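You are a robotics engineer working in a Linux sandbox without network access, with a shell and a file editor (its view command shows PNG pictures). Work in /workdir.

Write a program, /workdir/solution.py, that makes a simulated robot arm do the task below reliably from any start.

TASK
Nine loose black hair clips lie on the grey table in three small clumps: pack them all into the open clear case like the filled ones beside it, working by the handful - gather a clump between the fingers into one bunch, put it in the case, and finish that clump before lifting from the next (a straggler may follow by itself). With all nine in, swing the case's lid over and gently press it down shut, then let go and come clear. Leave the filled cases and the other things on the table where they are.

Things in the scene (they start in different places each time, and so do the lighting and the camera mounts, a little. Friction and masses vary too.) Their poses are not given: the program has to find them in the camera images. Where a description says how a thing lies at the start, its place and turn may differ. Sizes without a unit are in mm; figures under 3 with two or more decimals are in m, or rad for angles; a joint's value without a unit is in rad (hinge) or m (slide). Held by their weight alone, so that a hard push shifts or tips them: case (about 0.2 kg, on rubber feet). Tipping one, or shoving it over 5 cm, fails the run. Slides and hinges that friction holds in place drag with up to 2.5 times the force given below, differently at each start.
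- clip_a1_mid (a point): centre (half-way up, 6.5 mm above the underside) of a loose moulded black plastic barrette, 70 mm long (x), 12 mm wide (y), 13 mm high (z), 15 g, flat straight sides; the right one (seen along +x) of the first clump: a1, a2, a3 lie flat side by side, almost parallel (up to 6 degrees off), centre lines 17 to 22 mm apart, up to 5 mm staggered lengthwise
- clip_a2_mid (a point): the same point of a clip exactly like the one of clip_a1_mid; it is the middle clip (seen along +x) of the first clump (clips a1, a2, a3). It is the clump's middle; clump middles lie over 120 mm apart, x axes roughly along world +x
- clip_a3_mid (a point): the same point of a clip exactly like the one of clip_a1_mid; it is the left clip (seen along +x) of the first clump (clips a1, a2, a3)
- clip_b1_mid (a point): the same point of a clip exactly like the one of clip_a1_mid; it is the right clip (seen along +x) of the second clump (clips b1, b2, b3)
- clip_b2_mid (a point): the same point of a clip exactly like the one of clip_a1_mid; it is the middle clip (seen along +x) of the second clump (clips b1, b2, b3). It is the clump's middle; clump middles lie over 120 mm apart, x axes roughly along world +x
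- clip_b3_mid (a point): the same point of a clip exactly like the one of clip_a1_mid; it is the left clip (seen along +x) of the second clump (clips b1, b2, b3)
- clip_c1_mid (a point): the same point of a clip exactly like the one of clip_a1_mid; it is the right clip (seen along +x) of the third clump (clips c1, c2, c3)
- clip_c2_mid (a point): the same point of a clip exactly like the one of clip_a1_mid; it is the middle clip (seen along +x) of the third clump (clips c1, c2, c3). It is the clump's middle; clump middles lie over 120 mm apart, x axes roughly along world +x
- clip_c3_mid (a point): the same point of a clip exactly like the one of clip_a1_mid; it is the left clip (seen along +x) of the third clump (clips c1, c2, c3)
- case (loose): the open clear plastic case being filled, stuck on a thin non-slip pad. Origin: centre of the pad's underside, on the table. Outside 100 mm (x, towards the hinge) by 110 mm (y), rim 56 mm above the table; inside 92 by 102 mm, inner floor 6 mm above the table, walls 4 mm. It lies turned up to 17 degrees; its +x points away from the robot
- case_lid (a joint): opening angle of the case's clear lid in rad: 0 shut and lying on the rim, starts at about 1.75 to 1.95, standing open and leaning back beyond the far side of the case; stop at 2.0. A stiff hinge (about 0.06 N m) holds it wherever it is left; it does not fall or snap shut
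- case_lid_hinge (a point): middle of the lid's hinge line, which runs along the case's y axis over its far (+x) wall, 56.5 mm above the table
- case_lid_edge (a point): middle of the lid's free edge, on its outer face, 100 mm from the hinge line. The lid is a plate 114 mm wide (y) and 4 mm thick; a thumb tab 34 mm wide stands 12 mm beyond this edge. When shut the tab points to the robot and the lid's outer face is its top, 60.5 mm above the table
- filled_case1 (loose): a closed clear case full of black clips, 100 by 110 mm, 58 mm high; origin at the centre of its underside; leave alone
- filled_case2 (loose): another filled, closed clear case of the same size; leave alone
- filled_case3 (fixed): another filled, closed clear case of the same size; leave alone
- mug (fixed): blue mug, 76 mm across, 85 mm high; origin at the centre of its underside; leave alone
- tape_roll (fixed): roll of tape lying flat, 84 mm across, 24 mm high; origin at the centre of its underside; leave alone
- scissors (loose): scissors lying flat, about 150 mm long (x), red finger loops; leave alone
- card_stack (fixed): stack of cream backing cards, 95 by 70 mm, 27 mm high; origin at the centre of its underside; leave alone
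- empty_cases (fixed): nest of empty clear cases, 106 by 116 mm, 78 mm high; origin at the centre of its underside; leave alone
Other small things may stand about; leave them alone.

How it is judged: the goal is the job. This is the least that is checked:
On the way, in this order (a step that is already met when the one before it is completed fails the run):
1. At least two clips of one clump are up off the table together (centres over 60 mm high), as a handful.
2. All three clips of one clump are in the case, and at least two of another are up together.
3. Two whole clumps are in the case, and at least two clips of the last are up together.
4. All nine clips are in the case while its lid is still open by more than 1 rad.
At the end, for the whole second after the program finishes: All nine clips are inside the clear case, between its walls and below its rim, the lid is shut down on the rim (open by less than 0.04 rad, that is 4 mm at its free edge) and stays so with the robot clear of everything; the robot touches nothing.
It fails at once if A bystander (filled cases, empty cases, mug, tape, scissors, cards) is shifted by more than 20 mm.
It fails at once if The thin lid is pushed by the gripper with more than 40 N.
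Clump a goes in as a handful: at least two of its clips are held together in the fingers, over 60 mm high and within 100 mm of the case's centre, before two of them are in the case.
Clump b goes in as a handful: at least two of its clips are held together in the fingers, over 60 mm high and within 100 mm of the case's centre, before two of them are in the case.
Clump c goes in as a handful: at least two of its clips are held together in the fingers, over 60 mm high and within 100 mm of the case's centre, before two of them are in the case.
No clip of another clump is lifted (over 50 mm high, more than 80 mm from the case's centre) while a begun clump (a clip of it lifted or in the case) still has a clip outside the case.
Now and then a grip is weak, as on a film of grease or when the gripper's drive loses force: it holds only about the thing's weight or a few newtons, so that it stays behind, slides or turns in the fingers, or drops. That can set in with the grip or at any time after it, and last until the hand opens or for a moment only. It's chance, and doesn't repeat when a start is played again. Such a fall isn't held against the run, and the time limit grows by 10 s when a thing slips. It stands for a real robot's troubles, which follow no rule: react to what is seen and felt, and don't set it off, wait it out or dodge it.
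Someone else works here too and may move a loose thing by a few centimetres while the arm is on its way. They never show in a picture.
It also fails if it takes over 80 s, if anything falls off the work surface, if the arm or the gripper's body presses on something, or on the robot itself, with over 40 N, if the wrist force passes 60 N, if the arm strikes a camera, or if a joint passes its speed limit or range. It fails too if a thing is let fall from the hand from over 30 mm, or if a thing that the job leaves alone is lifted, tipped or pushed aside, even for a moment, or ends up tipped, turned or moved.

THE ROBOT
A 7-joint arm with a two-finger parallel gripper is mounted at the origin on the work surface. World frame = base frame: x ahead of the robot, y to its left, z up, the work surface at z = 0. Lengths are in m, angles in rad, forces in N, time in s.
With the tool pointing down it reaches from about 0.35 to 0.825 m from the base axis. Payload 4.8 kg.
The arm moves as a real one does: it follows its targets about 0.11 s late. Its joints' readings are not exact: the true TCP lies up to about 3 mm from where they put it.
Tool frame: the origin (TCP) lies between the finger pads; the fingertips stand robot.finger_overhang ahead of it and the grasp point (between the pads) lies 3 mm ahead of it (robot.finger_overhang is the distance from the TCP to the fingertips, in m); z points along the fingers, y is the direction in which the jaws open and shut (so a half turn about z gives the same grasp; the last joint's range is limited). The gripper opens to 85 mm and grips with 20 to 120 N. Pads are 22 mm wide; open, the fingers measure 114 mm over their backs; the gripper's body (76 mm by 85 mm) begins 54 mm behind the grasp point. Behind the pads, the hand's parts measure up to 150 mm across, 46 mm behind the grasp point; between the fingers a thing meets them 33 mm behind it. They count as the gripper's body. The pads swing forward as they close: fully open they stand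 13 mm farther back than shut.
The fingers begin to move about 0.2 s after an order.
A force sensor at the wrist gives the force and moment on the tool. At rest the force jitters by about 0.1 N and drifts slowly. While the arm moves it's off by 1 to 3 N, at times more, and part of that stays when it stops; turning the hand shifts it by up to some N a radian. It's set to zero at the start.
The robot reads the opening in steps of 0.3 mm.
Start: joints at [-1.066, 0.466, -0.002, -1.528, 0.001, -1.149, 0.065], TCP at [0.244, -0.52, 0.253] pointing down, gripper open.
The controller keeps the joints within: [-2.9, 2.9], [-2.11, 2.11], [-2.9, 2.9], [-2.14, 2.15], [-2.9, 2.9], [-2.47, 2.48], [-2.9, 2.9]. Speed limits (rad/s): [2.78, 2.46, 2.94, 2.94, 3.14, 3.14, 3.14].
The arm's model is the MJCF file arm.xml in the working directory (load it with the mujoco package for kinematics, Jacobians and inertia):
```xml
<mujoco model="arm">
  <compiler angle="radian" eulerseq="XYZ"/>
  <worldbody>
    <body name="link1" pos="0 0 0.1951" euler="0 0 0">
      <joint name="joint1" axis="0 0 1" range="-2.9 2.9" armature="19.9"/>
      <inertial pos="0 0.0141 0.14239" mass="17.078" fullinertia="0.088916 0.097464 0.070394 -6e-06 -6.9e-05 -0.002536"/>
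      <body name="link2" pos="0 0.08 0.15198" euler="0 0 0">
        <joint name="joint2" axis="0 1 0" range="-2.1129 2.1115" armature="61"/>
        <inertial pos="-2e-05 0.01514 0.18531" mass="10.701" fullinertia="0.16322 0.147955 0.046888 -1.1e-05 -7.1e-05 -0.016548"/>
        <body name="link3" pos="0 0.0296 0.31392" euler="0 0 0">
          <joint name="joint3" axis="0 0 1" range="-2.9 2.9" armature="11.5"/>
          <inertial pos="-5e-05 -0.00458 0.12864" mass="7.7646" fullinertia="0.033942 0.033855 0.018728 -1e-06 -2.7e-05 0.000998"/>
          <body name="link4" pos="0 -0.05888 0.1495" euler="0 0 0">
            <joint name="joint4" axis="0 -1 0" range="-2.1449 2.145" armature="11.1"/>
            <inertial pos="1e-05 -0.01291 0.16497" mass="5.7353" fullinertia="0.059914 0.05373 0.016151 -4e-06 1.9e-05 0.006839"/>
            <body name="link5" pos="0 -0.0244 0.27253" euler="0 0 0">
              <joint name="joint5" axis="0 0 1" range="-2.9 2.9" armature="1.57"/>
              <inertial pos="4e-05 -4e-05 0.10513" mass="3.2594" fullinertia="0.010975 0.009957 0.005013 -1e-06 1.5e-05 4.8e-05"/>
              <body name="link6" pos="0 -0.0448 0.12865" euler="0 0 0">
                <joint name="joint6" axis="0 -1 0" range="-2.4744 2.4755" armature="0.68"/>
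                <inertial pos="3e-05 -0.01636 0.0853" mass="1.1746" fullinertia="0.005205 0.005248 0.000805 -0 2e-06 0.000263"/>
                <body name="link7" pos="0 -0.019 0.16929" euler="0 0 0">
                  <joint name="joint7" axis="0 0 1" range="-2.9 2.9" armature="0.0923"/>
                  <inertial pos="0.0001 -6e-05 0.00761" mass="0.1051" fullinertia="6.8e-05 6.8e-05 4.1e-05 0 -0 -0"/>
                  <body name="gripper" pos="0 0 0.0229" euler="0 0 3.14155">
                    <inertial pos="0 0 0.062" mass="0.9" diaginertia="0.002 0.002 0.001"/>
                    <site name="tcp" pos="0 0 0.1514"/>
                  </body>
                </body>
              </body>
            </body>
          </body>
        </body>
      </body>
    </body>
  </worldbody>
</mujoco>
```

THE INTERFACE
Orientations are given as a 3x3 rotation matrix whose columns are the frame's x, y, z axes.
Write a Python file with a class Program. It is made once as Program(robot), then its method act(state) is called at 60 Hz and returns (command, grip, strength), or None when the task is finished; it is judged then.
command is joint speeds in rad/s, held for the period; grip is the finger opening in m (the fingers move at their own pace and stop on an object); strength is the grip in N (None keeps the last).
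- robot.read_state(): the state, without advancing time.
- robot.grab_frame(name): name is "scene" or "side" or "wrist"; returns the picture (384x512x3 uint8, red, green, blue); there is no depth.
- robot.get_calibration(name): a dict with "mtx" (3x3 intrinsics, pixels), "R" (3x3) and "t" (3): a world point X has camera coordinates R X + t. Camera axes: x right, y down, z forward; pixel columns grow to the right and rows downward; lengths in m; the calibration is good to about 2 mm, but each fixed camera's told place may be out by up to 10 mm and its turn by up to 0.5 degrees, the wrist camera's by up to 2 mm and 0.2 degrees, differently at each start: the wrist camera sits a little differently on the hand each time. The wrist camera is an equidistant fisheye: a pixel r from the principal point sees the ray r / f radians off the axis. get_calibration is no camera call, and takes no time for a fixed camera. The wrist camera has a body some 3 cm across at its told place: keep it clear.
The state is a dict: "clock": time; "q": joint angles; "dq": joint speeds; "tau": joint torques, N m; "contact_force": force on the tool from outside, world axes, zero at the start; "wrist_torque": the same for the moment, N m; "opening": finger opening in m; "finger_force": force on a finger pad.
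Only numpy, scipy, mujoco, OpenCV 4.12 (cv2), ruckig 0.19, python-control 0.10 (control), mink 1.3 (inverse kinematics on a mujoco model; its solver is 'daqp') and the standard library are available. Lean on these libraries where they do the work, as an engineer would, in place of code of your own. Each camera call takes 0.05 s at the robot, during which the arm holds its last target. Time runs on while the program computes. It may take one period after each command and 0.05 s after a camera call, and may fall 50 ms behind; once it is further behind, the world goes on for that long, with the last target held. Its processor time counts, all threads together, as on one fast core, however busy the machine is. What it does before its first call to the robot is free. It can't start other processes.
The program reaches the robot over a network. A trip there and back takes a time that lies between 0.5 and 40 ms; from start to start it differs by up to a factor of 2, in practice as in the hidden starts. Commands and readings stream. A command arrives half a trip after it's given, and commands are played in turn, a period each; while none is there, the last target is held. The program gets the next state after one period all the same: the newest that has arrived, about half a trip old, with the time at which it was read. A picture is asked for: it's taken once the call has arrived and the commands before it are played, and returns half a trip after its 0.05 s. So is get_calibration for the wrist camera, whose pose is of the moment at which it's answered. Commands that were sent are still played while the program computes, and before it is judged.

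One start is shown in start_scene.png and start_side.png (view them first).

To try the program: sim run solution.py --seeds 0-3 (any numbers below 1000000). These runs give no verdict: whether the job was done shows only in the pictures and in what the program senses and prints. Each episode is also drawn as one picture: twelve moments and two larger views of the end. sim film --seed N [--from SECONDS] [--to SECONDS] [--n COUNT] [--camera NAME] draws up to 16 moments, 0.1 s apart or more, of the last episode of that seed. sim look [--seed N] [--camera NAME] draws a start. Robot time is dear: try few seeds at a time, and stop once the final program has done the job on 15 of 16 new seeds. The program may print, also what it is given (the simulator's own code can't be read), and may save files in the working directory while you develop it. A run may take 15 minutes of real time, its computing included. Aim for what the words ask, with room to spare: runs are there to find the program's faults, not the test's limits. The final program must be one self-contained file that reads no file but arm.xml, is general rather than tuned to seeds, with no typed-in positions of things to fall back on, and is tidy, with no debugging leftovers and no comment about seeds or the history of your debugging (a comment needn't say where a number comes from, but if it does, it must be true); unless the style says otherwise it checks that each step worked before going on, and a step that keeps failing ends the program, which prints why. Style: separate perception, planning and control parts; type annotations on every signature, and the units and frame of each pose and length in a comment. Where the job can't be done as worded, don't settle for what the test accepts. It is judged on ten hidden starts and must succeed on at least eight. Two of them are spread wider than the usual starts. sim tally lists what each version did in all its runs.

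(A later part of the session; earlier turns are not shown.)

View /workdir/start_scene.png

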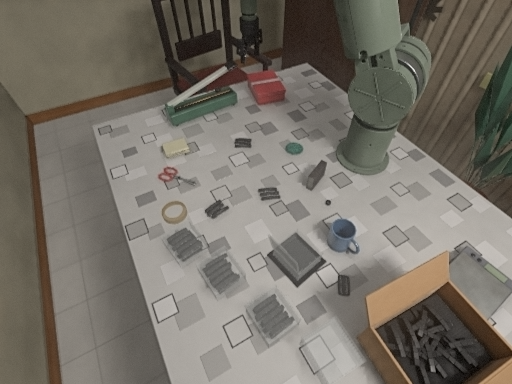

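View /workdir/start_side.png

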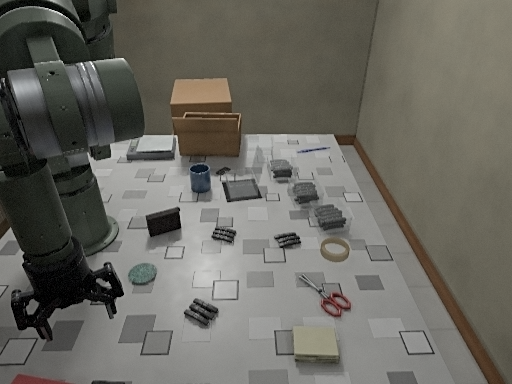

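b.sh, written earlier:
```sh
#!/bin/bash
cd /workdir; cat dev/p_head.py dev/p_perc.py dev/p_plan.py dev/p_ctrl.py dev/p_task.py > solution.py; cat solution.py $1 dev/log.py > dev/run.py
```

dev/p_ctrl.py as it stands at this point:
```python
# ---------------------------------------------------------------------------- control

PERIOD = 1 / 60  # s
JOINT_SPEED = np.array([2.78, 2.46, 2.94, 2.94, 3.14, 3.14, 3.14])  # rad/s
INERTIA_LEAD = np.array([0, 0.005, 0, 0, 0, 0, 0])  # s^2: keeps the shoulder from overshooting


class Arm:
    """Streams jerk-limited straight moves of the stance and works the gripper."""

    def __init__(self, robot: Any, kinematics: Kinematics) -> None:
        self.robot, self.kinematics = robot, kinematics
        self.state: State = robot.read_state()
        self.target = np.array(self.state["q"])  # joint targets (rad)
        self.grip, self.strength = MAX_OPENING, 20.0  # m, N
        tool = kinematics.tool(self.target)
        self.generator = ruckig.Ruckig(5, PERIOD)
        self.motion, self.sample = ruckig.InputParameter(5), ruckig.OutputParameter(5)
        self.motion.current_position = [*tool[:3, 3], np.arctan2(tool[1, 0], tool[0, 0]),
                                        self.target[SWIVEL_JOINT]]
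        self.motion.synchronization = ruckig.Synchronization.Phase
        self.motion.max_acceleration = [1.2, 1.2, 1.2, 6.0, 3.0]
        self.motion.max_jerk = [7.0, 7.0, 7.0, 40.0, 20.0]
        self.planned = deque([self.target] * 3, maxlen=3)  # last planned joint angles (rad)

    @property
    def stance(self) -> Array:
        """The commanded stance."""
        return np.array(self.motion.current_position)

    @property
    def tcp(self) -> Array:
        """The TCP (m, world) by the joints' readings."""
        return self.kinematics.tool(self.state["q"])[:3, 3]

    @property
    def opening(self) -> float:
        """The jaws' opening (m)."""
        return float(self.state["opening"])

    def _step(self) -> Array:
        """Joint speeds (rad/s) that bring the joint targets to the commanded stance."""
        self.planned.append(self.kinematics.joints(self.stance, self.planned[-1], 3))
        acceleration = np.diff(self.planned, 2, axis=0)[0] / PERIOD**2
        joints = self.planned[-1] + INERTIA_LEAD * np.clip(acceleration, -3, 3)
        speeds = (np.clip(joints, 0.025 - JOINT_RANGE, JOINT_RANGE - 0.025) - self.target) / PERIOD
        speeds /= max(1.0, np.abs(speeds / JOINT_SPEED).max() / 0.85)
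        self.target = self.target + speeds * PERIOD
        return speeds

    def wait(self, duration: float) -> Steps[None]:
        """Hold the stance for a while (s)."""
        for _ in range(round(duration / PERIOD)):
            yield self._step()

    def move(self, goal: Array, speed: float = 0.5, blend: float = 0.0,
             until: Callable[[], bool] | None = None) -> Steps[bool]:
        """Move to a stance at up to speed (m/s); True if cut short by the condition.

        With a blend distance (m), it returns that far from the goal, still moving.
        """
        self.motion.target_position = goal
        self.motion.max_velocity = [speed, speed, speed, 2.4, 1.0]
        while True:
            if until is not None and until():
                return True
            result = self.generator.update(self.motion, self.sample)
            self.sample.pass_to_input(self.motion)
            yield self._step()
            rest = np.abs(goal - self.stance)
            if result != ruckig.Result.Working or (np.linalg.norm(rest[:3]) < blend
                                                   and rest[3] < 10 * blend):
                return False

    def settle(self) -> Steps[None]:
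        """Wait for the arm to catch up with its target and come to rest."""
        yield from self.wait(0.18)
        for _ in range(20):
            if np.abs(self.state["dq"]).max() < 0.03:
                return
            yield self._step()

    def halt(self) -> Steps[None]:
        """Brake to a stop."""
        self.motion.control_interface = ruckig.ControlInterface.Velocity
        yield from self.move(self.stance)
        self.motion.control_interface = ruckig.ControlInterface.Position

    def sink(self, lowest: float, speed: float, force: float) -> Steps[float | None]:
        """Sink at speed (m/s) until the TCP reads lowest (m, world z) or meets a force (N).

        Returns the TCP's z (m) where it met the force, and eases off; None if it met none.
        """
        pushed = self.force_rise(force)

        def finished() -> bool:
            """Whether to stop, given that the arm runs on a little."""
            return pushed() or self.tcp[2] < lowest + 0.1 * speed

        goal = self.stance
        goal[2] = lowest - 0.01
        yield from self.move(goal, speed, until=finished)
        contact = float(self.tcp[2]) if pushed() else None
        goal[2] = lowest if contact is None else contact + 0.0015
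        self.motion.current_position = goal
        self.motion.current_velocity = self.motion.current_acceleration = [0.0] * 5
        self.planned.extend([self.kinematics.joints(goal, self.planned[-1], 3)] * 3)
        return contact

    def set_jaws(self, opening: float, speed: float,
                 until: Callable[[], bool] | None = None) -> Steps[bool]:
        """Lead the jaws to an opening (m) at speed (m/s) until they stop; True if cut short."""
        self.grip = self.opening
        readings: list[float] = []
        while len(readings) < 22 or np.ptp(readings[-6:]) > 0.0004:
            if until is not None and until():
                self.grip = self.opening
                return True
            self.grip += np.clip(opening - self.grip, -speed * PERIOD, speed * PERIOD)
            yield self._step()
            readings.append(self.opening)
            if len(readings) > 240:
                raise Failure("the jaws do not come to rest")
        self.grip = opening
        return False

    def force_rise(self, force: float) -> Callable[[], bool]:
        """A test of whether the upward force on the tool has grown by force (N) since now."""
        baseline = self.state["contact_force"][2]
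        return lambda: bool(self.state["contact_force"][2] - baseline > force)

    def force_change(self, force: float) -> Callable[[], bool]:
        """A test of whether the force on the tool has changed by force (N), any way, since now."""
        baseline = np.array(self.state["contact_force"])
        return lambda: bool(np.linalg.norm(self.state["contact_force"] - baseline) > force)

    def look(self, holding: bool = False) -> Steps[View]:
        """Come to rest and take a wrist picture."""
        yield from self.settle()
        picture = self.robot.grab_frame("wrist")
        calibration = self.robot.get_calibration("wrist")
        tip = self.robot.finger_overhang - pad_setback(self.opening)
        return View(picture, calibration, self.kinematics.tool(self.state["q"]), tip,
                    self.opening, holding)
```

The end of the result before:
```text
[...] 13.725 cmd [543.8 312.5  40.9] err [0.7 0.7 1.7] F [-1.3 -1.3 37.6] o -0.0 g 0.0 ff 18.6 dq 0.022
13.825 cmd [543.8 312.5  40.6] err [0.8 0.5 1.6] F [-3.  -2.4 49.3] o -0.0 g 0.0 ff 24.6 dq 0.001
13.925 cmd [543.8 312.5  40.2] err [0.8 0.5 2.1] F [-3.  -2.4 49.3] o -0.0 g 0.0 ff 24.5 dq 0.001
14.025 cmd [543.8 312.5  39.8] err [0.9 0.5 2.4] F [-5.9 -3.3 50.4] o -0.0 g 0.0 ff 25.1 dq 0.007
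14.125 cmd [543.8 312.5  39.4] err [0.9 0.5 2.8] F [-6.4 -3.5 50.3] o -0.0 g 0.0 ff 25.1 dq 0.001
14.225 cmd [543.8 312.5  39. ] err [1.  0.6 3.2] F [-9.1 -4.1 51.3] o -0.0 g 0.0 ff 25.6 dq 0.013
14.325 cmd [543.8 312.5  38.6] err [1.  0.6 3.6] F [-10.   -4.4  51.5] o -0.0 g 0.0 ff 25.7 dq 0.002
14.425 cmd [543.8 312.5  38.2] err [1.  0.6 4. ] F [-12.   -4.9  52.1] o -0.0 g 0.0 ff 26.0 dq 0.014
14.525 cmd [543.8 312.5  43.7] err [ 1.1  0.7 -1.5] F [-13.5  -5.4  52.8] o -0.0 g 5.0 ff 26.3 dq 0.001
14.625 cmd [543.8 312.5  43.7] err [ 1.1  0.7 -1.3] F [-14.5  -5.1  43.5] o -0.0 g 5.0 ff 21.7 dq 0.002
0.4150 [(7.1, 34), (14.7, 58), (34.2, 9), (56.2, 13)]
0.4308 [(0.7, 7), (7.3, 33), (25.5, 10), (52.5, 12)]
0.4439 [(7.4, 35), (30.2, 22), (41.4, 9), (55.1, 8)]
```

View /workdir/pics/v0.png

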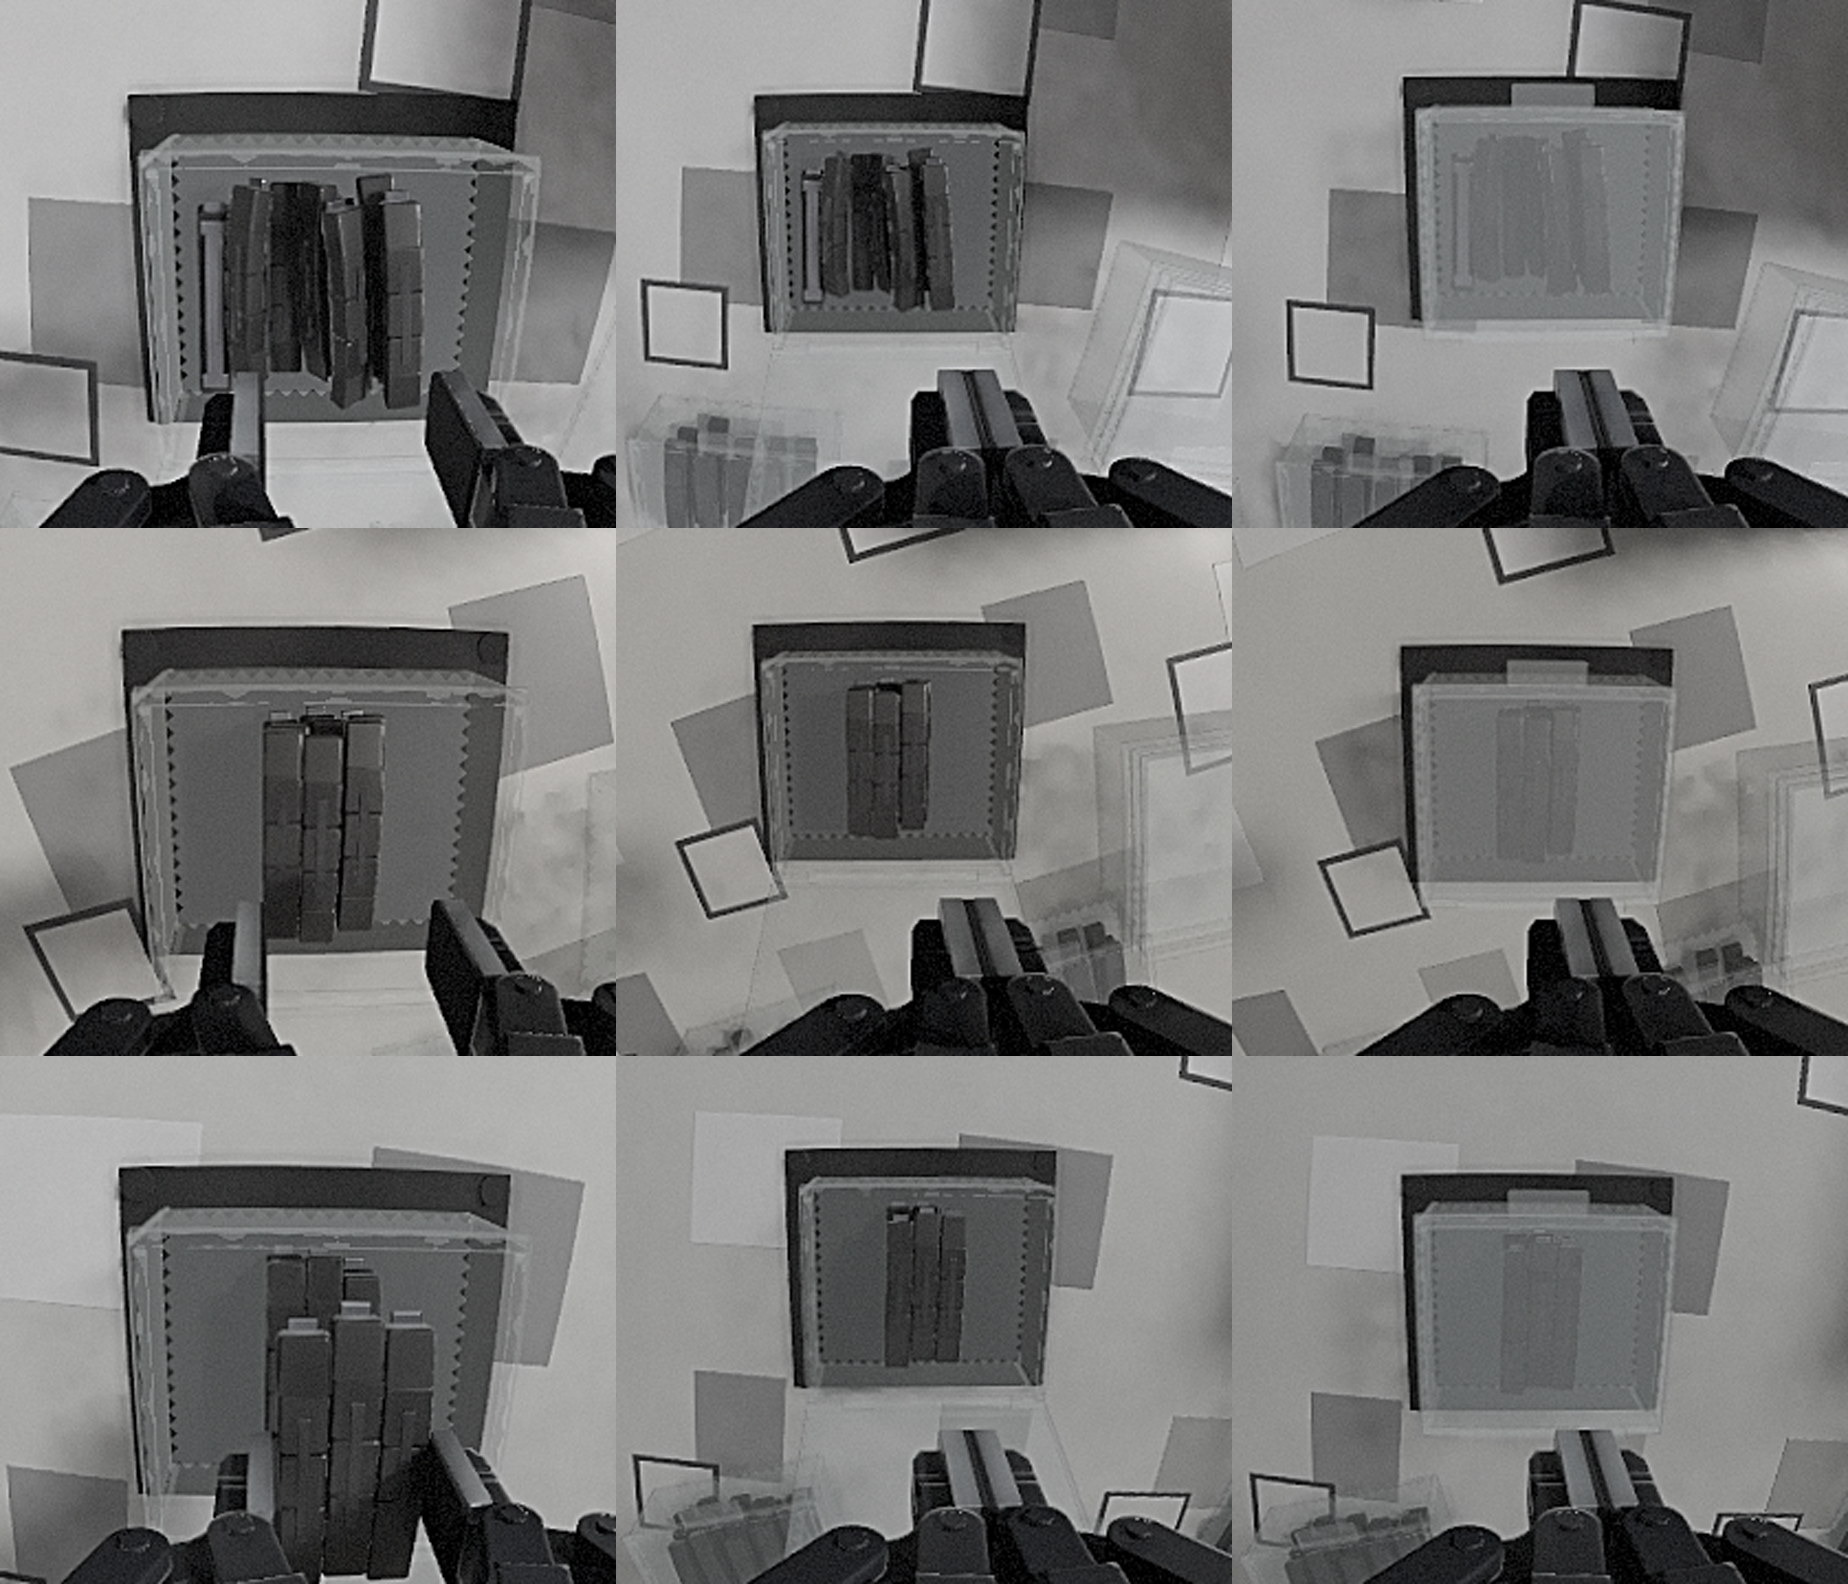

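```bash
cd /workdir && python - <<'E'
exec(open('dev/ed.py').read())
s=open('dev/p_ctrl.py').read()
s=sub(s,'baseline = self.state["contact_force"][2]\n','baseline = min(self.state["contact_force"][2], 5.0)  # more than that is no sensor drift\n')
open('dev/p_ctrl.py','w').write(s)
E
echo "[(3,4.1),(1,1.3),(2,2.3),(3,0.8),(2,3.5)]" > dev/inj_plan.txt; : > dev/inj_count.txt; dev/b.sh dev/inj.py; for s in 20 23 24 25 26; do sim run dev/run.py --seeds $s; done
```

```text
seed 20: ran (63.84 s, 1.9 s of it while the program computed)
  peaks (forces smoothed over 0.04 s; joint_speed as a share of its limit): {'wrist_N': 37.02, 'joint_speed': 0.69}; upsets: ['case was moved 26 mm at 12.2 s']
  printed:
    data/log_0.4504.pkl
    inject 3 4.1
      1.6 s: case at [0.501 0.267], clumps at [ 0.515 -0.166], [ 0.658 -0.174], [ 0.532 -0.068]
      8.8 s: the table is felt at z = 1.6 mm
     19.3 s: clump 1 is in the case
     32.1 s: clump 2 is in the case
     41.3 s: the grip gave way
     45.5 s: 3 of the clips fell over the case and are not on the table
     45.5 s: levelling the pile
     62.3 s: the lid came to rest 0.3 mm above its shut height
     62.5 s: all clips are packed and the lid is shut
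seed 20 drawn, picture: /workdir/pics/film_30_20.png
1 run
seed 23: ran (67.92 s, 2.87 s of it while the program computed)
  peaks (forces smoothed over 0.04 s; joint_speed as a share of its limit): {'wrist_N': 29.72, 'joint_speed': 0.76}; upsets: ['case was moved 27 mm at 4.2 s']
  printed:
    data/log_0.4215.pkl
    inject 1 1.3
      1.6 s: case at [0.58  0.283], clumps at [ 0.536 -0.337], [ 0.568 -0.206], [0.563 0.032]
      7.6 s: the table is felt at z = 1.6 mm
     10.9 s: the grip gave way
     18.6 s: moving 2 of the clips to [0.52  0.144]
     33.7 s: clump 1 is in the case
     46.8 s: clump 2 is in the case
     59.0 s: clump 3 is in the case
     66.4 s: the lid came to rest 0.2 mm above its shut height
     66.6 s: all clips are packed and the lid is shut
seed 23 drawn, picture: /workdir/pics/film_31_23.png
1 run
seed 24: ran (56.05 s, 1.72 s of it while the program computed)
  peaks (forces smoothed over 0.04 s; joint_speed as a share of its limit): {'wrist_N': 33.26, 'joint_speed': 0.74}; upsets: ['case was moved 35 mm at 3.4 s']
  printed:
    data/log_0.4585.pkl
    inject 2 2.3
      1.6 s: case at [0.507 0.125], clumps at [ 0.476 -0.223], [ 0.631 -0.057], [ 0.525 -0.076]
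      6.9 s: the table is felt at z = 1.6 mm
     16.9 s: clump 1 is in the case
     24.8 s: the grip gave way
     28.8 s: 3 of the clips fell over the case and are not on the table
     41.7 s: clump 3 is in the case
     41.7 s: levelling the pile
     54.5 s: the lid came to rest 0.1 mm above its shut height
     54.7 s: all clips are packed and the lid is shut
seed 24 drawn, picture: /workdir/pics/film_32_24.png
1 run
seed 25: ran (78.27 s, 2.87 s of it while the program computed)
  peaks (forces smoothed over 0.04 s; joint_speed as a share of its limit): {'wrist_N': 32.77, 'joint_speed': 0.83}
  printed:
    data/log_0.4352.pkl
    inject 3 0.8
      1.6 s: case at [0.444 0.116], clumps at [ 0.629 -0.213], [ 0.542 -0.282], [ 0.56  -0.101]
      7.4 s: the table is felt at z = 1.7 mm
     17.1 s: clump 1 is in the case
     29.5 s: clump 2 is in the case
     34.9 s: the grip gave way
     45.1 s: moving 1 of the clips to [ 0.463 -0.144]
     54.5 s: moving 2 of the clips to [ 0.559 -0.087]
     69.5 s: clump 3 is in the case
     76.7 s: the lid came to rest 0.0 mm above its shut height
     76.9 s: all clips are packed and the lid is shut
seed 25 drawn, picture: /workdir/pics/film_33_25.png
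1 run
seed 26: ran (60.56 s, 2.83 s of it while the program computed)
  peaks (forces smoothed over 0.04 s; joint_speed as a share of its limit): {'wrist_N': 30.45, 'joint_speed': 0.84}
  printed:
    data/log_0.4459.pkl
    inject 2 3.5
      3.8 s: case at [0.399 0.148], clumps at [ 0.384 -0.302], [ 0.598 -0.077], [ 0.429 -0.037]
      9.7 s: the table is felt at z = 1.3 mm
     19.6 s: clump 1 is in the case
     29.1 s: the grip gave way
     33.3 s: 3 of the clips fell over the case and are not on the table
     46.3 s: clump 3 is in the case
     46.3 s: levelling the pile
     59.0 s: the lid came to rest 0.3 mm above its shut height
     59.2 s: all clips are packed and the lid is shut
seed 26 drawn, picture: /workdir/pics/film_34_26.png
1 run
```

```bash
cd /workdir && cat dev/b.sh && wc solution.py && cat solution.py | sed -n 1,420p
```

```bash
cd /workdir && ls -t pics | head -20; sim tally | tail -60
```

```text
#!/bin/bash
cd /workdir; cat dev/p_head.py dev/p_perc.py dev/p_plan.py dev/p_ctrl.py dev/p_task.py > solution.py; cat solution.py $1 dev/log.py > dev/run.py
 1339  8007 68595 solution.py
"""Pack three clumps of hair clips into the clear case, a handful at a time, and shut its lid.

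Lengths are in m, angles in rad, forces in N and times in s. Frames:
  world  the robot's base: x ahead, y left, z up, the table at z = 0
  tool   origin at the TCP, z along the fingers, y along the jaws' travel, wrist camera at +x
  case   origin under the case's centre, x towards the hinge, z up
The tool always points straight down; its yaw is the heading of its x axis in the world.
"""
from __future__ import annotations

from collections import deque
from collections.abc import Callable, Generator, Sequence
from dataclasses import dataclass, replace
from functools import cached_property
from itertools import combinations, product
from typing import Any

import cv2
import mink
import mujoco
import numpy as np
import ruckig
from scipy import ndimage, optimize, spatial

Array = np.ndarray
State = dict[str, Any]
type Steps[T] = Generator[Array, None, T]  # yields joint speeds (rad/s), one set per period

# The things (m).
CLIP_LENGTH, CLIP_WIDTH, CLIP_HEIGHT = 0.070, 0.012, 0.013
CLIP_HALF = np.array([CLIP_LENGTH, CLIP_WIDTH]) / 2  # clip frame x and y
CLUMPS, CLUMP_SIZE = 3, 3
CASE_HALF = np.array([0.050, 0.055])  # outside of the walls, case frame x and y
PAD_HALF = np.array([0.065, 0.070])  # the dark pad under the case, case frame x and y
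PAD_TOP, CASE_FLOOR, CASE_RIM = 0.002, 0.006, 0.056  # heights above the table
HINGE = np.array([0.050, 0.0565])  # case frame x and z
LID_THICKNESS, LID_REACH, LID_HALF_WIDTH = 0.004, 0.112, 0.057  # reach: hinge to the tab's end
LID_STOP = 2.0  # rad
FILLED_CASES = 3
FILLING_HALF, FILLING_HEIGHT = np.array([0.037, 0.044]), 0.038  # the clips in a filled case

# The hand (m, tool frame).
MAX_OPENING = 0.085
FINGER_HALF_WIDTH, FINGER_THICKNESS, FINGER_LENGTH = 0.011, 0.0145, 0.038
LINK_HALF_WIDTH, LINK_BULGE = 0.020, 0.033  # the linkage behind a pad: along x, beyond its face
BODY_HALF = (0.038, 0.043)  # x and y
CAMERA_OFFSET, CAMERA_RADIUS = np.array([0.079, -0.022]), 0.025  # x and y; with room to spare
SWING_ARM, SWING_OFFSET = 0.0575, 0.0057  # parallelogram that carries a pad


class Failure(Exception):
    """A step that cannot be done or keeps failing; it ends the program."""


def turn(yaw: float) -> Array:
    """Plane rotation by yaw (rad)."""
    return np.array([[np.cos(yaw), -np.sin(yaw)], [np.sin(yaw), np.cos(yaw)]])


def axis_difference(a: float, b: float) -> float:
    """Angle (rad, within a quarter turn) from the undirected axis b to the undirected axis a."""
    return (a - b + np.pi / 2) % np.pi - np.pi / 2


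def pad_setback(opening: float) -> float:
    """How far (m) the fingertips stand behind their shut place at this opening (m)."""
    shut, now = np.sqrt(SWING_ARM**2 - (np.array([0.0, opening / 2]) - SWING_OFFSET) ** 2)
    return float(shut - now)


@dataclass(frozen=True, eq=False)
class Pose:
    """A place on the table: xy (m) and yaw (rad), world frame."""

    xy: Array
    yaw: float

    def to_world(self, points: Array | Sequence[float]) -> Array:
        """Points (m) of this pose's frame in the world frame."""
        return self.xy + np.asarray(points) @ turn(self.yaw).T

    def to_local(self, points: Array) -> Array:
        """World points (m) in this pose's frame."""
        return (points - self.xy) @ turn(self.yaw)

    def corners(self, half: Array) -> Array:
        """World corners (m) of the rectangle +-half (m) of this frame."""
        return self.to_world(np.array([[-1, -1], [1, -1], [1, 1], [-1, 1]]) * half)

    def cloud(self, half: Array) -> Array:
        """World points (m) that fill the rectangle +-half (m) of this frame, up to 4 mm apart."""
        axes = [np.linspace(-size, size, int(size / 0.002) + 2) for size in half]
        return self.to_world(np.dstack(np.meshgrid(*axes)).reshape(-1, 2))

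    def shifted(self, x: float, y: float) -> Pose:
        """The pose moved by x, y (m) in its own frame."""
        return Pose(self.to_world((x, y)), self.yaw)


def distance(a: Pose, b: Pose) -> float:
    """Distance (m) between two places."""
    return float(np.linalg.norm(a.xy - b.xy))


def middle(poses: Sequence[Pose]) -> Pose:
    """Mean place and mean undirected axis of several poses (world frame)."""
    yaw = np.angle(sum(np.exp(2j * pose.yaw) for pose in poses)) / 2
    return Pose(np.mean([pose.xy for pose in poses], axis=0), float(yaw))


# ---------------------------------------------------------------------------- perception

CLIP_SHADE = 0.56  # a clip is darker than this share of the table's brightness
PAD_SHADE = 0.78  # and the case's pad than this, even seen through clear plastic
TINT_LIMIT = 0.022  # distance in chromaticity from the table's grey that counts as colour
SHADOW_REACH = 0.010  # m, of a clip's shadow, which is as dark as the clip on a dark tile
CLIP_CELL = 0.0015  # m, cell size of the maps in which clips are sought


@dataclass(frozen=True, eq=False)
class Map:
    """A picture laid onto a level plane: rows run along world x, columns along world y."""

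    origin: Array  # world xy (m) of cell (0, 0)
    cell: float  # m
    shade: Array  # brightness as a share of the surrounding table's
    coloured: Array  # cells that are not grey
    seen: Array  # cells inside the picture and not hidden by the hand

    def to_world(self, cells: Array) -> Array:
        """World xy (m) of (row, column) cells."""
        return self.origin + cells * self.cell

    def under(self, clip: Pose, values: Array, half: Array) -> Array:
        """The per-cell values within +-half (m) of a clip's pose (world)."""
        cells = np.round((clip.cloud(half) - self.origin) / self.cell).astype(int)
        return values[tuple(np.clip(cells, 0, np.array(self.shade.shape) - 1).T)]

    def grain(self) -> Array:
        """Per cell, the direction of edges as (cos, sin) of twice their yaw; short if faint."""
        logarithm = np.log(self.shade + 0.05)
        slope = (ndimage.gaussian_filter(logarithm, 0.7, order=(1, 0))
                 + 1j * ndimage.gaussian_filter(logarithm, 0.7, order=(0, 1)))
        doubled = -slope**2 / (np.abs(slope) ** 2 + 0.04**2)
        doubled *= ndimage.binary_erosion(self.seen, iterations=3)
        return np.dstack([doubled.real, doubled.imag]).astype(np.float32)

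    def blank(self, outlines: Sequence[Array]) -> Array:
        """Cells within the hull of any of these sets of points (m, world xy)."""
        mask = np.zeros(self.shade.shape, np.uint8)
        for outline in outlines:
            cells = np.round((outline - self.origin)[:, ::-1] / self.cell).astype(np.int32)
            cv2.fillConvexPoly(mask, cv2.convexHull(cells), 1)
        return mask > 0

    def disc(self, diameter: float) -> Array:
        """Round structuring element of about this diameter (m)."""
        size = 2 * int(diameter / self.cell / 2) + 1
        return cv2.getStructuringElement(cv2.MORPH_ELLIPSE, (size, size))


def project(points: Array, intrinsics: Array) -> Array:
    """Fisheye pixels (column, row) of points (m) in the camera's frame."""
    radius = np.maximum(np.hypot(points[..., 0], points[..., 1]), 1e-9)
    scale = np.arctan2(radius, points[..., 2]) / radius
    return points[..., :2] * scale[..., None] * np.diag(intrinsics)[:2] + intrinsics[:2, 2]


class View:
    """One wrist picture with its calibration and the part of it that the hand leaves free."""

    def __init__(self, picture: Array, calibration: dict[str, Array], tool: Array,
                 tip: float, opening: float, holding: bool) -> None:
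        """tool: 4x4 tool pose (m, world); tip: fingertips' z (m, tool); opening in m."""
        self.grey = cv2.cvtColor(picture, cv2.COLOR_RGB2GRAY).astype(np.float32)
        smooth = cv2.blur(picture.astype(np.float32), (3, 3)) + 10.0
        hue = smooth / smooth.sum(-1, keepdims=True)
        self.tint = np.linalg.norm(hue - np.median(hue[::8, ::8], axis=(0, 1)), axis=-1)
        self.intrinsics, self.rotation, self.shift = (np.asarray(calibration[key])
                                                      for key in ("mtx", "R", "t"))
        self.eye = -self.rotation.T @ self.shift  # camera's place (m, world)
        self.tool, self.tip = tool, tip
        self.free = np.ones(self.grey.shape, np.uint8)
        face = opening / 2
        for side in (-1, 1):
            self._hide(FINGER_HALF_WIDTH, (side * face, side * (face + FINGER_THICKNESS)),
                       (tip - FINGER_LENGTH, tip))
            self._hide(LINK_HALF_WIDTH, (side * face, side * (face + LINK_BULGE)),
                       (tip - 0.060, tip - 0.042))
        self._hide(LINK_HALF_WIDTH, (-0.075, 0.075), (tip - 0.110, tip - 0.058))
        if holding:
            self._hide(CLIP_LENGTH / 2 + 0.010, (-face, face), (tip - CLIP_HEIGHT, tip + 0.004))
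        self.free = cv2.erode(self.free, np.ones((11, 11), np.uint8))

    def _hide(self, half_x: float, y: tuple[float, float], z: tuple[float, float]) -> None:
        """Mark the image of a box (m, tool frame) as hidden."""
        grid = np.meshgrid([-half_x, half_x], np.linspace(*y, 7), np.linspace(*z, 3))
        pixels = self.pixels(self.from_tool(np.stack(grid, -1).reshape(-1, 3)))
        cv2.fillConvexPoly(self.free, cv2.convexHull(pixels.astype(np.int32)), 0)

    def from_tool(self, points: Array) -> Array:
        """Tool-frame points (m) in the world frame."""
        return points @ self.tool[:3, :3].T + self.tool[:3, 3]

    def pixels(self, points: Array) -> Array:
        """Pixels (column, row) of world points (m)."""
        return project(points @ self.rotation.T + self.shift, self.intrinsics).astype(np.float32)

    def sample(self, xy: Array, height: float) -> tuple[Array, Array, Array]:
        """Brightness, tint and visibility of a 2-D array of world xy (m) at a height (m)."""
        pixels = self.pixels(np.dstack([xy, np.full(xy.shape[:2], height)]))
        return (cv2.remap(self.grey, pixels, None, cv2.INTER_LINEAR),
                cv2.remap(self.tint, pixels, None, cv2.INTER_LINEAR),
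                cv2.remap(self.free, pixels, None, cv2.INTER_NEAREST) > 0)

    def shows(self, clip: Pose) -> bool:
        """Whether a clip lying there (world frame) would be in full sight."""
        return bool(self.sample(clip.corners(CLIP_HALF + 0.006)[None], CLIP_HEIGHT / 2)[2].all())

    def map(self, centre: Array, half: Sequence[float], cell: float, height: float) -> Map:
        """Map of the area centre +- half (m, world xy) at a height (m), with cells of cell m."""
        axes = [np.arange(c - h, c + h, cell) for c, h in zip(centre, half)]
        grey, tint, seen = self.sample(np.dstack(np.meshgrid(*axes, indexing="ij")), height)
        grey[~seen] = np.median(grey[seen]) if seen.any() else 1.0
        step = round(0.014 / cell)
        table = ndimage.percentile_filter(grey[::step, ::step], 70, size=15)
        table = cv2.resize(cv2.blur(table, (3, 3)), grey.shape[::-1])
        return Map(centre - np.asarray(half), cell, grey / np.maximum(table, 1.0),
                   seen & (tint > TINT_LIMIT), seen)


@dataclass(frozen=True, eq=False)
class Blob:
    """A patch of dark things lying close together."""

    origin: Array  # world xy (m) of cell (0, 0)
    darkness: Array  # per cell: 1 as dark as the patch's core, 0 outside the patch
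    grain: Array  # per cell, as in Map.grain
    shade: float  # of its core, as a share of the table's brightness

    @cached_property
    def points(self) -> Array:
        """World xy (m) of its cells."""
        return self.origin + np.argwhere(self.darkness > 0.5) * CLIP_CELL


def find_blobs(chart: Map, eye: Array, ignored: Sequence[Array]) -> list[Blob]:
    """Dark patches of a map seen from eye, outside the ignored points' hulls (m, world)."""
    shade, grain = cv2.medianBlur(chart.shade, 3), chart.grain()
    dark = ((shade < CLIP_SHADE) & chart.seen & ~chart.blank(ignored)).astype(np.uint8)
    dark = cv2.morphologyEx(dark, cv2.MORPH_OPEN, chart.disc(0.007))  # drops printed lines
    labels, _ = ndimage.label(cv2.dilate(dark, chart.disc(0.012)))
    blobs = []
    for index, window in enumerate(ndimage.find_objects(labels), 1):
        patch = (labels[window] == index) & (dark[window] > 0)
        origin = chart.to_world(np.array([window[0].start, window[1].start]))
        # Cast shadows are paler than the clips and count for less; small highlights don't.
        core = float(np.median(shade[window][patch]))
        paler = shade[window] - core
        darkness = (patch * np.clip(1.4 - paler / 0.15, 0, 1)).astype(np.float32)
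        darkness = patch * cv2.morphologyEx(darkness, cv2.MORPH_CLOSE, chart.disc(0.010))
        # Seen aslant, a clip's sides show too: take that smear off the outline.
        smear = (origin + np.array(patch.shape) * CLIP_CELL / 2 - eye[:2]) / eye[2]
        reach = np.clip(smear * 0.3 * CLIP_HEIGHT / CLIP_CELL, -5, 5).round().astype(int)[::-1]
        streak = cv2.line(np.zeros((11, 11), np.uint8), 5 - reach, 5 + reach, 1)
        blob = Blob(origin, cv2.erode(darkness, streak), grain[window], core)
        if len(blob.points):
            blobs.append(blob)
    return blobs


def box_kernel(half: Array, yaw: float, cell: float, radius: float) -> Array:
    """Cover (0 to 1) of a turned box +-half (m) on a grid of cell m reaching out to radius (m)."""
    steps = np.arange(-round(radius / cell), round(radius / cell) + 1) * cell
    local = np.dstack(np.meshgrid(steps, steps, indexing="ij")) @ turn(yaw)
    return np.clip((half - np.abs(local)) / cell + 0.5, 0, 1).prod(-1).astype(np.float32)


def box_and_ring(half: Array, rim: float, yaw: float, cell: float) -> tuple[Array, Array]:
    """Filter kernels that average over a turned box +-half (m) and over a rim (m) around it."""
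    radius = float(np.linalg.norm(half + rim))
    box = box_kernel(half, yaw, cell, radius)
    ring = box_kernel(half + rim, yaw, cell, radius) - box
    return box / box.sum(), ring / ring.sum()


def filtered(image: Array, kernel: Array) -> Array:
    """The image, taken as zero beyond its border, correlated with the kernel."""
    return cv2.filter2D(image.astype(np.float32), -1, kernel, borderType=cv2.BORDER_CONSTANT)


def along(grain: Array, yaw: float) -> Array:
    """Per cell, how well its edges run along yaw (rad): from -1 across to 1 along."""
    return grain @ np.array([np.cos(2 * yaw), np.sin(2 * yaw)], np.float32)


def peaks(chart: Map, scores: Array, yaws: Array, count: int, least: float) -> list[Pose]:
    """Up to count poses (world), 80 mm apart, that score best in scores[yaw, row, column]."""
    best, found = scores.max(0), []
    while len(found) < count and best.max() > least:
        row, column = np.unravel_index(best.argmax(), best.shape)
        found.append(Pose(chart.to_world(np.array([row, column])),
                          float(yaws[scores[:, row, column].argmax()])))
        cv2.circle(best, (int(column), int(row)), round(0.08 / chart.cell), -1.0, cv2.FILLED)
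    return found


class ClipFitter:
    """Explains dark patches as clips lying flat."""

    CELLS = CLIP_LENGTH * CLIP_WIDTH / CLIP_CELL**2

    def __init__(self) -> None:
        self.yaws = np.radians(np.arange(-90, 90, 4))
        self.boxes = [box_and_ring(CLIP_HALF - (0.002, 0.001), 0.003, yaw, CLIP_CELL)[0]
                      for yaw in self.yaws]
        self.wide_boxes = [box_and_ring(CLIP_HALF + (0, 0.002), 0.003, yaw, CLIP_CELL)[0]
                           for yaw in self.yaws]
        self.rings = [box_and_ring(CLIP_HALF, 0.003, yaw, CLIP_CELL)[1] for yaw in self.yaws]

    def fit(self, blob: Blob, most: int) -> list[Pose]:
        """Up to most clips (world frame) that make up the patch; none if it is something else.

        Gaps between clips may be as dark as the clips, so the outer ones are placed first.
        """
        points, rest = blob.points, blob.darkness.copy()
        if not 0.5 < len(points) / self.CELLS < 2 * most + 0.5:
            return []
        cells = blob.origin + np.moveaxis(np.indices(rest.shape), 0, -1) * CLIP_CELL
        outline = np.array([0.5 * filtered(along(blob.grain, yaw), wide)
                            - 0.6 * filtered(rest, ring)
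                            for yaw, wide, ring in zip(self.yaws, self.wide_boxes, self.rings)])
        clips: list[Pose] = []
        while len(clips) < most and rest.sum() > 0.5 * self.CELLS:
            cover = np.array([filtered(rest, box) for box in self.boxes])
            best = np.unravel_index(np.argmax(cover + outline), cover.shape)
            if cover[best] < 0.72:
                break
            clips.append(Pose(cells[best[1:]], float(self.yaws[best[0]])))
            rest[(np.abs(clips[-1].to_local(cells)) < CLIP_HALF).all(-1)] = 0
        if not clips:
            return []
        corners = np.vstack([clip.corners(CLIP_HALF + SHADOW_REACH) for clip in clips])
        explained = spatial.Delaunay(corners).find_simplex(points) >= 0
        return clips if explained.mean() > 0.92 else []

    def fit_clump(self, blob: Blob) -> list[Pose]:
        """The clips (world frame) of a patch that is one whole clump; else none."""
        if not 0.7 < len(blob.points) / self.CELLS / CLUMP_SIZE < 2 or blob.shade > 0.5:
            return []
        clips = self.fit(blob, CLUMP_SIZE)
        if len(clips) < CLUMP_SIZE:
            return []
        mean = middle(clips)
        stagger, width = np.ptp(mean.to_local(np.array([clip.xy for clip in clips])), axis=0)
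        splay = max(abs(axis_difference(clip.yaw, mean.yaw)) for clip in clips)
        return clips if 0.026 < width < 0.060 and stagger < 0.025 and splay < 0.35 else []


def find_clips(view: View, fitter: ClipFitter, centre: Array, radius: float, most: int,
               ignored: Sequence[Array], clutter: Array) -> list[Pose]:
    """The likeliest clips, up to most, within radius (m) of centre; all in the world frame.

    ignored: sets of points (m) whose hulls are left out; clutter: points (m) of other things.
    """
    chart = view.map(centre, (radius + 0.05,) * 2, CLIP_CELL, CLIP_HEIGHT / 2)
    grain, others = chart.grain(), spatial.KDTree(clutter)
    ranked = []
    for blob in find_blobs(chart, view.eye, ignored):
        if np.mean(others.query(blob.points)[0] < 0.012) > 0.5:
            continue
        for index, clip in enumerate(fitter.fit(blob, most)):
            offset = float(np.linalg.norm(clip.xy - centre))
            shade = np.median(chart.under(clip, chart.shade, CLIP_HALF - 0.002))
            edges = chart.under(clip, along(grain, clip.yaw), CLIP_HALF + (0, 0.002)).mean()
            # Shadows are paler and softer than clips; one between two clips is fitted last.
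            if offset < radius and (shade < 0.46 or edges > 0.25):
                ranked.append((shade + 0.03 * index + 0.5 * offset, clip))
    return [clip for _, clip in sorted(ranked, key=lambda entry: entry[0])[:most]]


def emptier_side(view: View, case: Pose) -> int:
    """Which side of the case's inside (sign of its y axis) has fewer clips."""
    strips = [case.shifted(0, side * 0.032).cloud(np.array([0.035, 0.012])) for side in (-1, 1)]
    grey = view.sample(np.array(strips), CASE_FLOOR + CLIP_HEIGHT)[0].mean(1)
    return 1 if grey[1] > grey[0] else -1


def find_coloured(chart: Map) -> Array:
    """World points (m) of the coloured things on a map."""
    solid = cv2.morphologyEx(chart.coloured.astype(np.uint8), cv2.MORPH_OPEN, chart.disc(0.007))
    return chart.to_world(2 * np.argwhere(cv2.dilate(solid, chart.disc(0.007))[::2, ::2]))


def find_filled_cases(view: View, centre: Array, half: Sequence[float],
                      ignored: Sequence[Array]) -> list[Pose]:
    """The filled cases (world) in the area centre +- half (m), by their rows of dimmed clips."""
    chart = view.map(centre, half, 0.0025, FILLING_HEIGHT)
    usable = chart.seen & ~chart.blank(ignored) & ~chart.coloured
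    dim = np.where(usable, np.clip((0.72 - chart.shade) / 0.2, -0.5, 0.5), -0.3 * chart.seen)
    grain = chart.grain() * (usable & (chart.shade < 0.8))[..., None]
    yaws = np.radians(np.arange(-48, 49, 4))
    scores = []
    for yaw in yaws:
        box, ring = box_and_ring(FILLING_HALF, 0.010, yaw, chart.cell)
        scores.append(filtered(dim, box - 0.5 * ring) + 1.5 * filtered(along(grain, yaw), box))
    return peaks(chart, np.array(scores), yaws, FILLED_CASES, 0.5)


def find_case(view: View, centre: Array, half: Sequence[float],
              last: Pose | None = None) -> Pose | None:
    """The open case (world), by its dark pad, in the area centre +- half (m, world xy)."""
    chart = view.map(centre, half, 0.003, PAD_TOP)
    dark = ((chart.shade < PAD_SHADE) & ~chart.coloured) - 0.5
    yaws = np.radians(np.arange(-36, 37, 4))
    scores = np.array([filtered(dark * chart.seen,
                                np.subtract(*box_and_ring(PAD_HALF, 0.012, yaw, chart.cell)))
                       for yaw in yaws])
    guesses = peaks(chart, scores, yaws, 3, 0.2) + ([last] if last else [])
    matches, case = max((fit_case(view, guess) for guess in guesses),
```

```text
film_34_26.png
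film_33_25.png
film_32_24.png
film_31_23.png
film_30_20.png
v0.png
film_29_22.png
film_28_21.png
film_27_20.png
film_26_17.png
film_25_19.png
film_25_18.png
film_25_17.png
film_25_16.png
film_25_15.png
film_25_14.png
film_25_13.png
film_25_12.png
film_17_11.png
film_16_10.png
version 1, dev/probe0.py: 1 runs, on seeds 1; peak wrist force 0 N, highest fall 0 mm, largest shift of a thing to be left alone 0 mm
version 2, dev/run.py: 1 runs, on seeds 1; peak wrist force 2 N, highest fall 0 mm, largest shift of a thing to be left alone 0 mm
version 3, dev/run.py: 1 runs, on seeds 2; peak wrist force 60 N, highest fall 0 mm, largest shift of a thing to be left alone 0 mm
version 4, dev/run.py: 1 runs, on seeds 2; peak wrist force 11 N, highest fall 0 mm, largest shift of a thing to be left alone 0 mm
version 5, dev/run.py: 1 runs, on seeds 2; peak wrist force 48 N, highest fall 1 mm, largest shift of a thing to be left alone 0 mm
version 6, dev/run.py: 2 runs, on seeds 3-4; peak wrist force 48 N, highest fall 1 mm, largest shift of a thing to be left alone 0 mm
version 7, dev/run.py: 4 runs, on seeds 5-8; peak wrist force 32 N, highest fall 1 mm, largest shift of a thing to be left alone 0 mm
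version 8, dev/run.py: 3 runs, on seeds 5,7-8; peak wrist force 31 N, highest fall 1 mm, largest shift of a thing to be left alone 0 mm
version 9, dev/run.py: 3 runs, on seeds 9-11; peak wrist force 32 N, highest fall 71 mm, largest shift of a thing to be left alone 0 mm
version 10, dev/run.py: 8 runs, on seeds 12-19; peak wrist force 33 N, highest fall 1 mm, largest shift of a thing to be left alone 0 mm
version 11, dev/run.py: 4 runs, on seeds 17,20-22; peak wrist force 61 N, highest fall 69 mm, largest shift of a thing to be left alone 0 mm
version 12, dev/run.py: 5 runs, on seeds 20,23-26; peak wrist force 37 N, highest fall 69 mm, largest shift of a thing to be left alone 0 mm
The program as it stands hasn't run.
```

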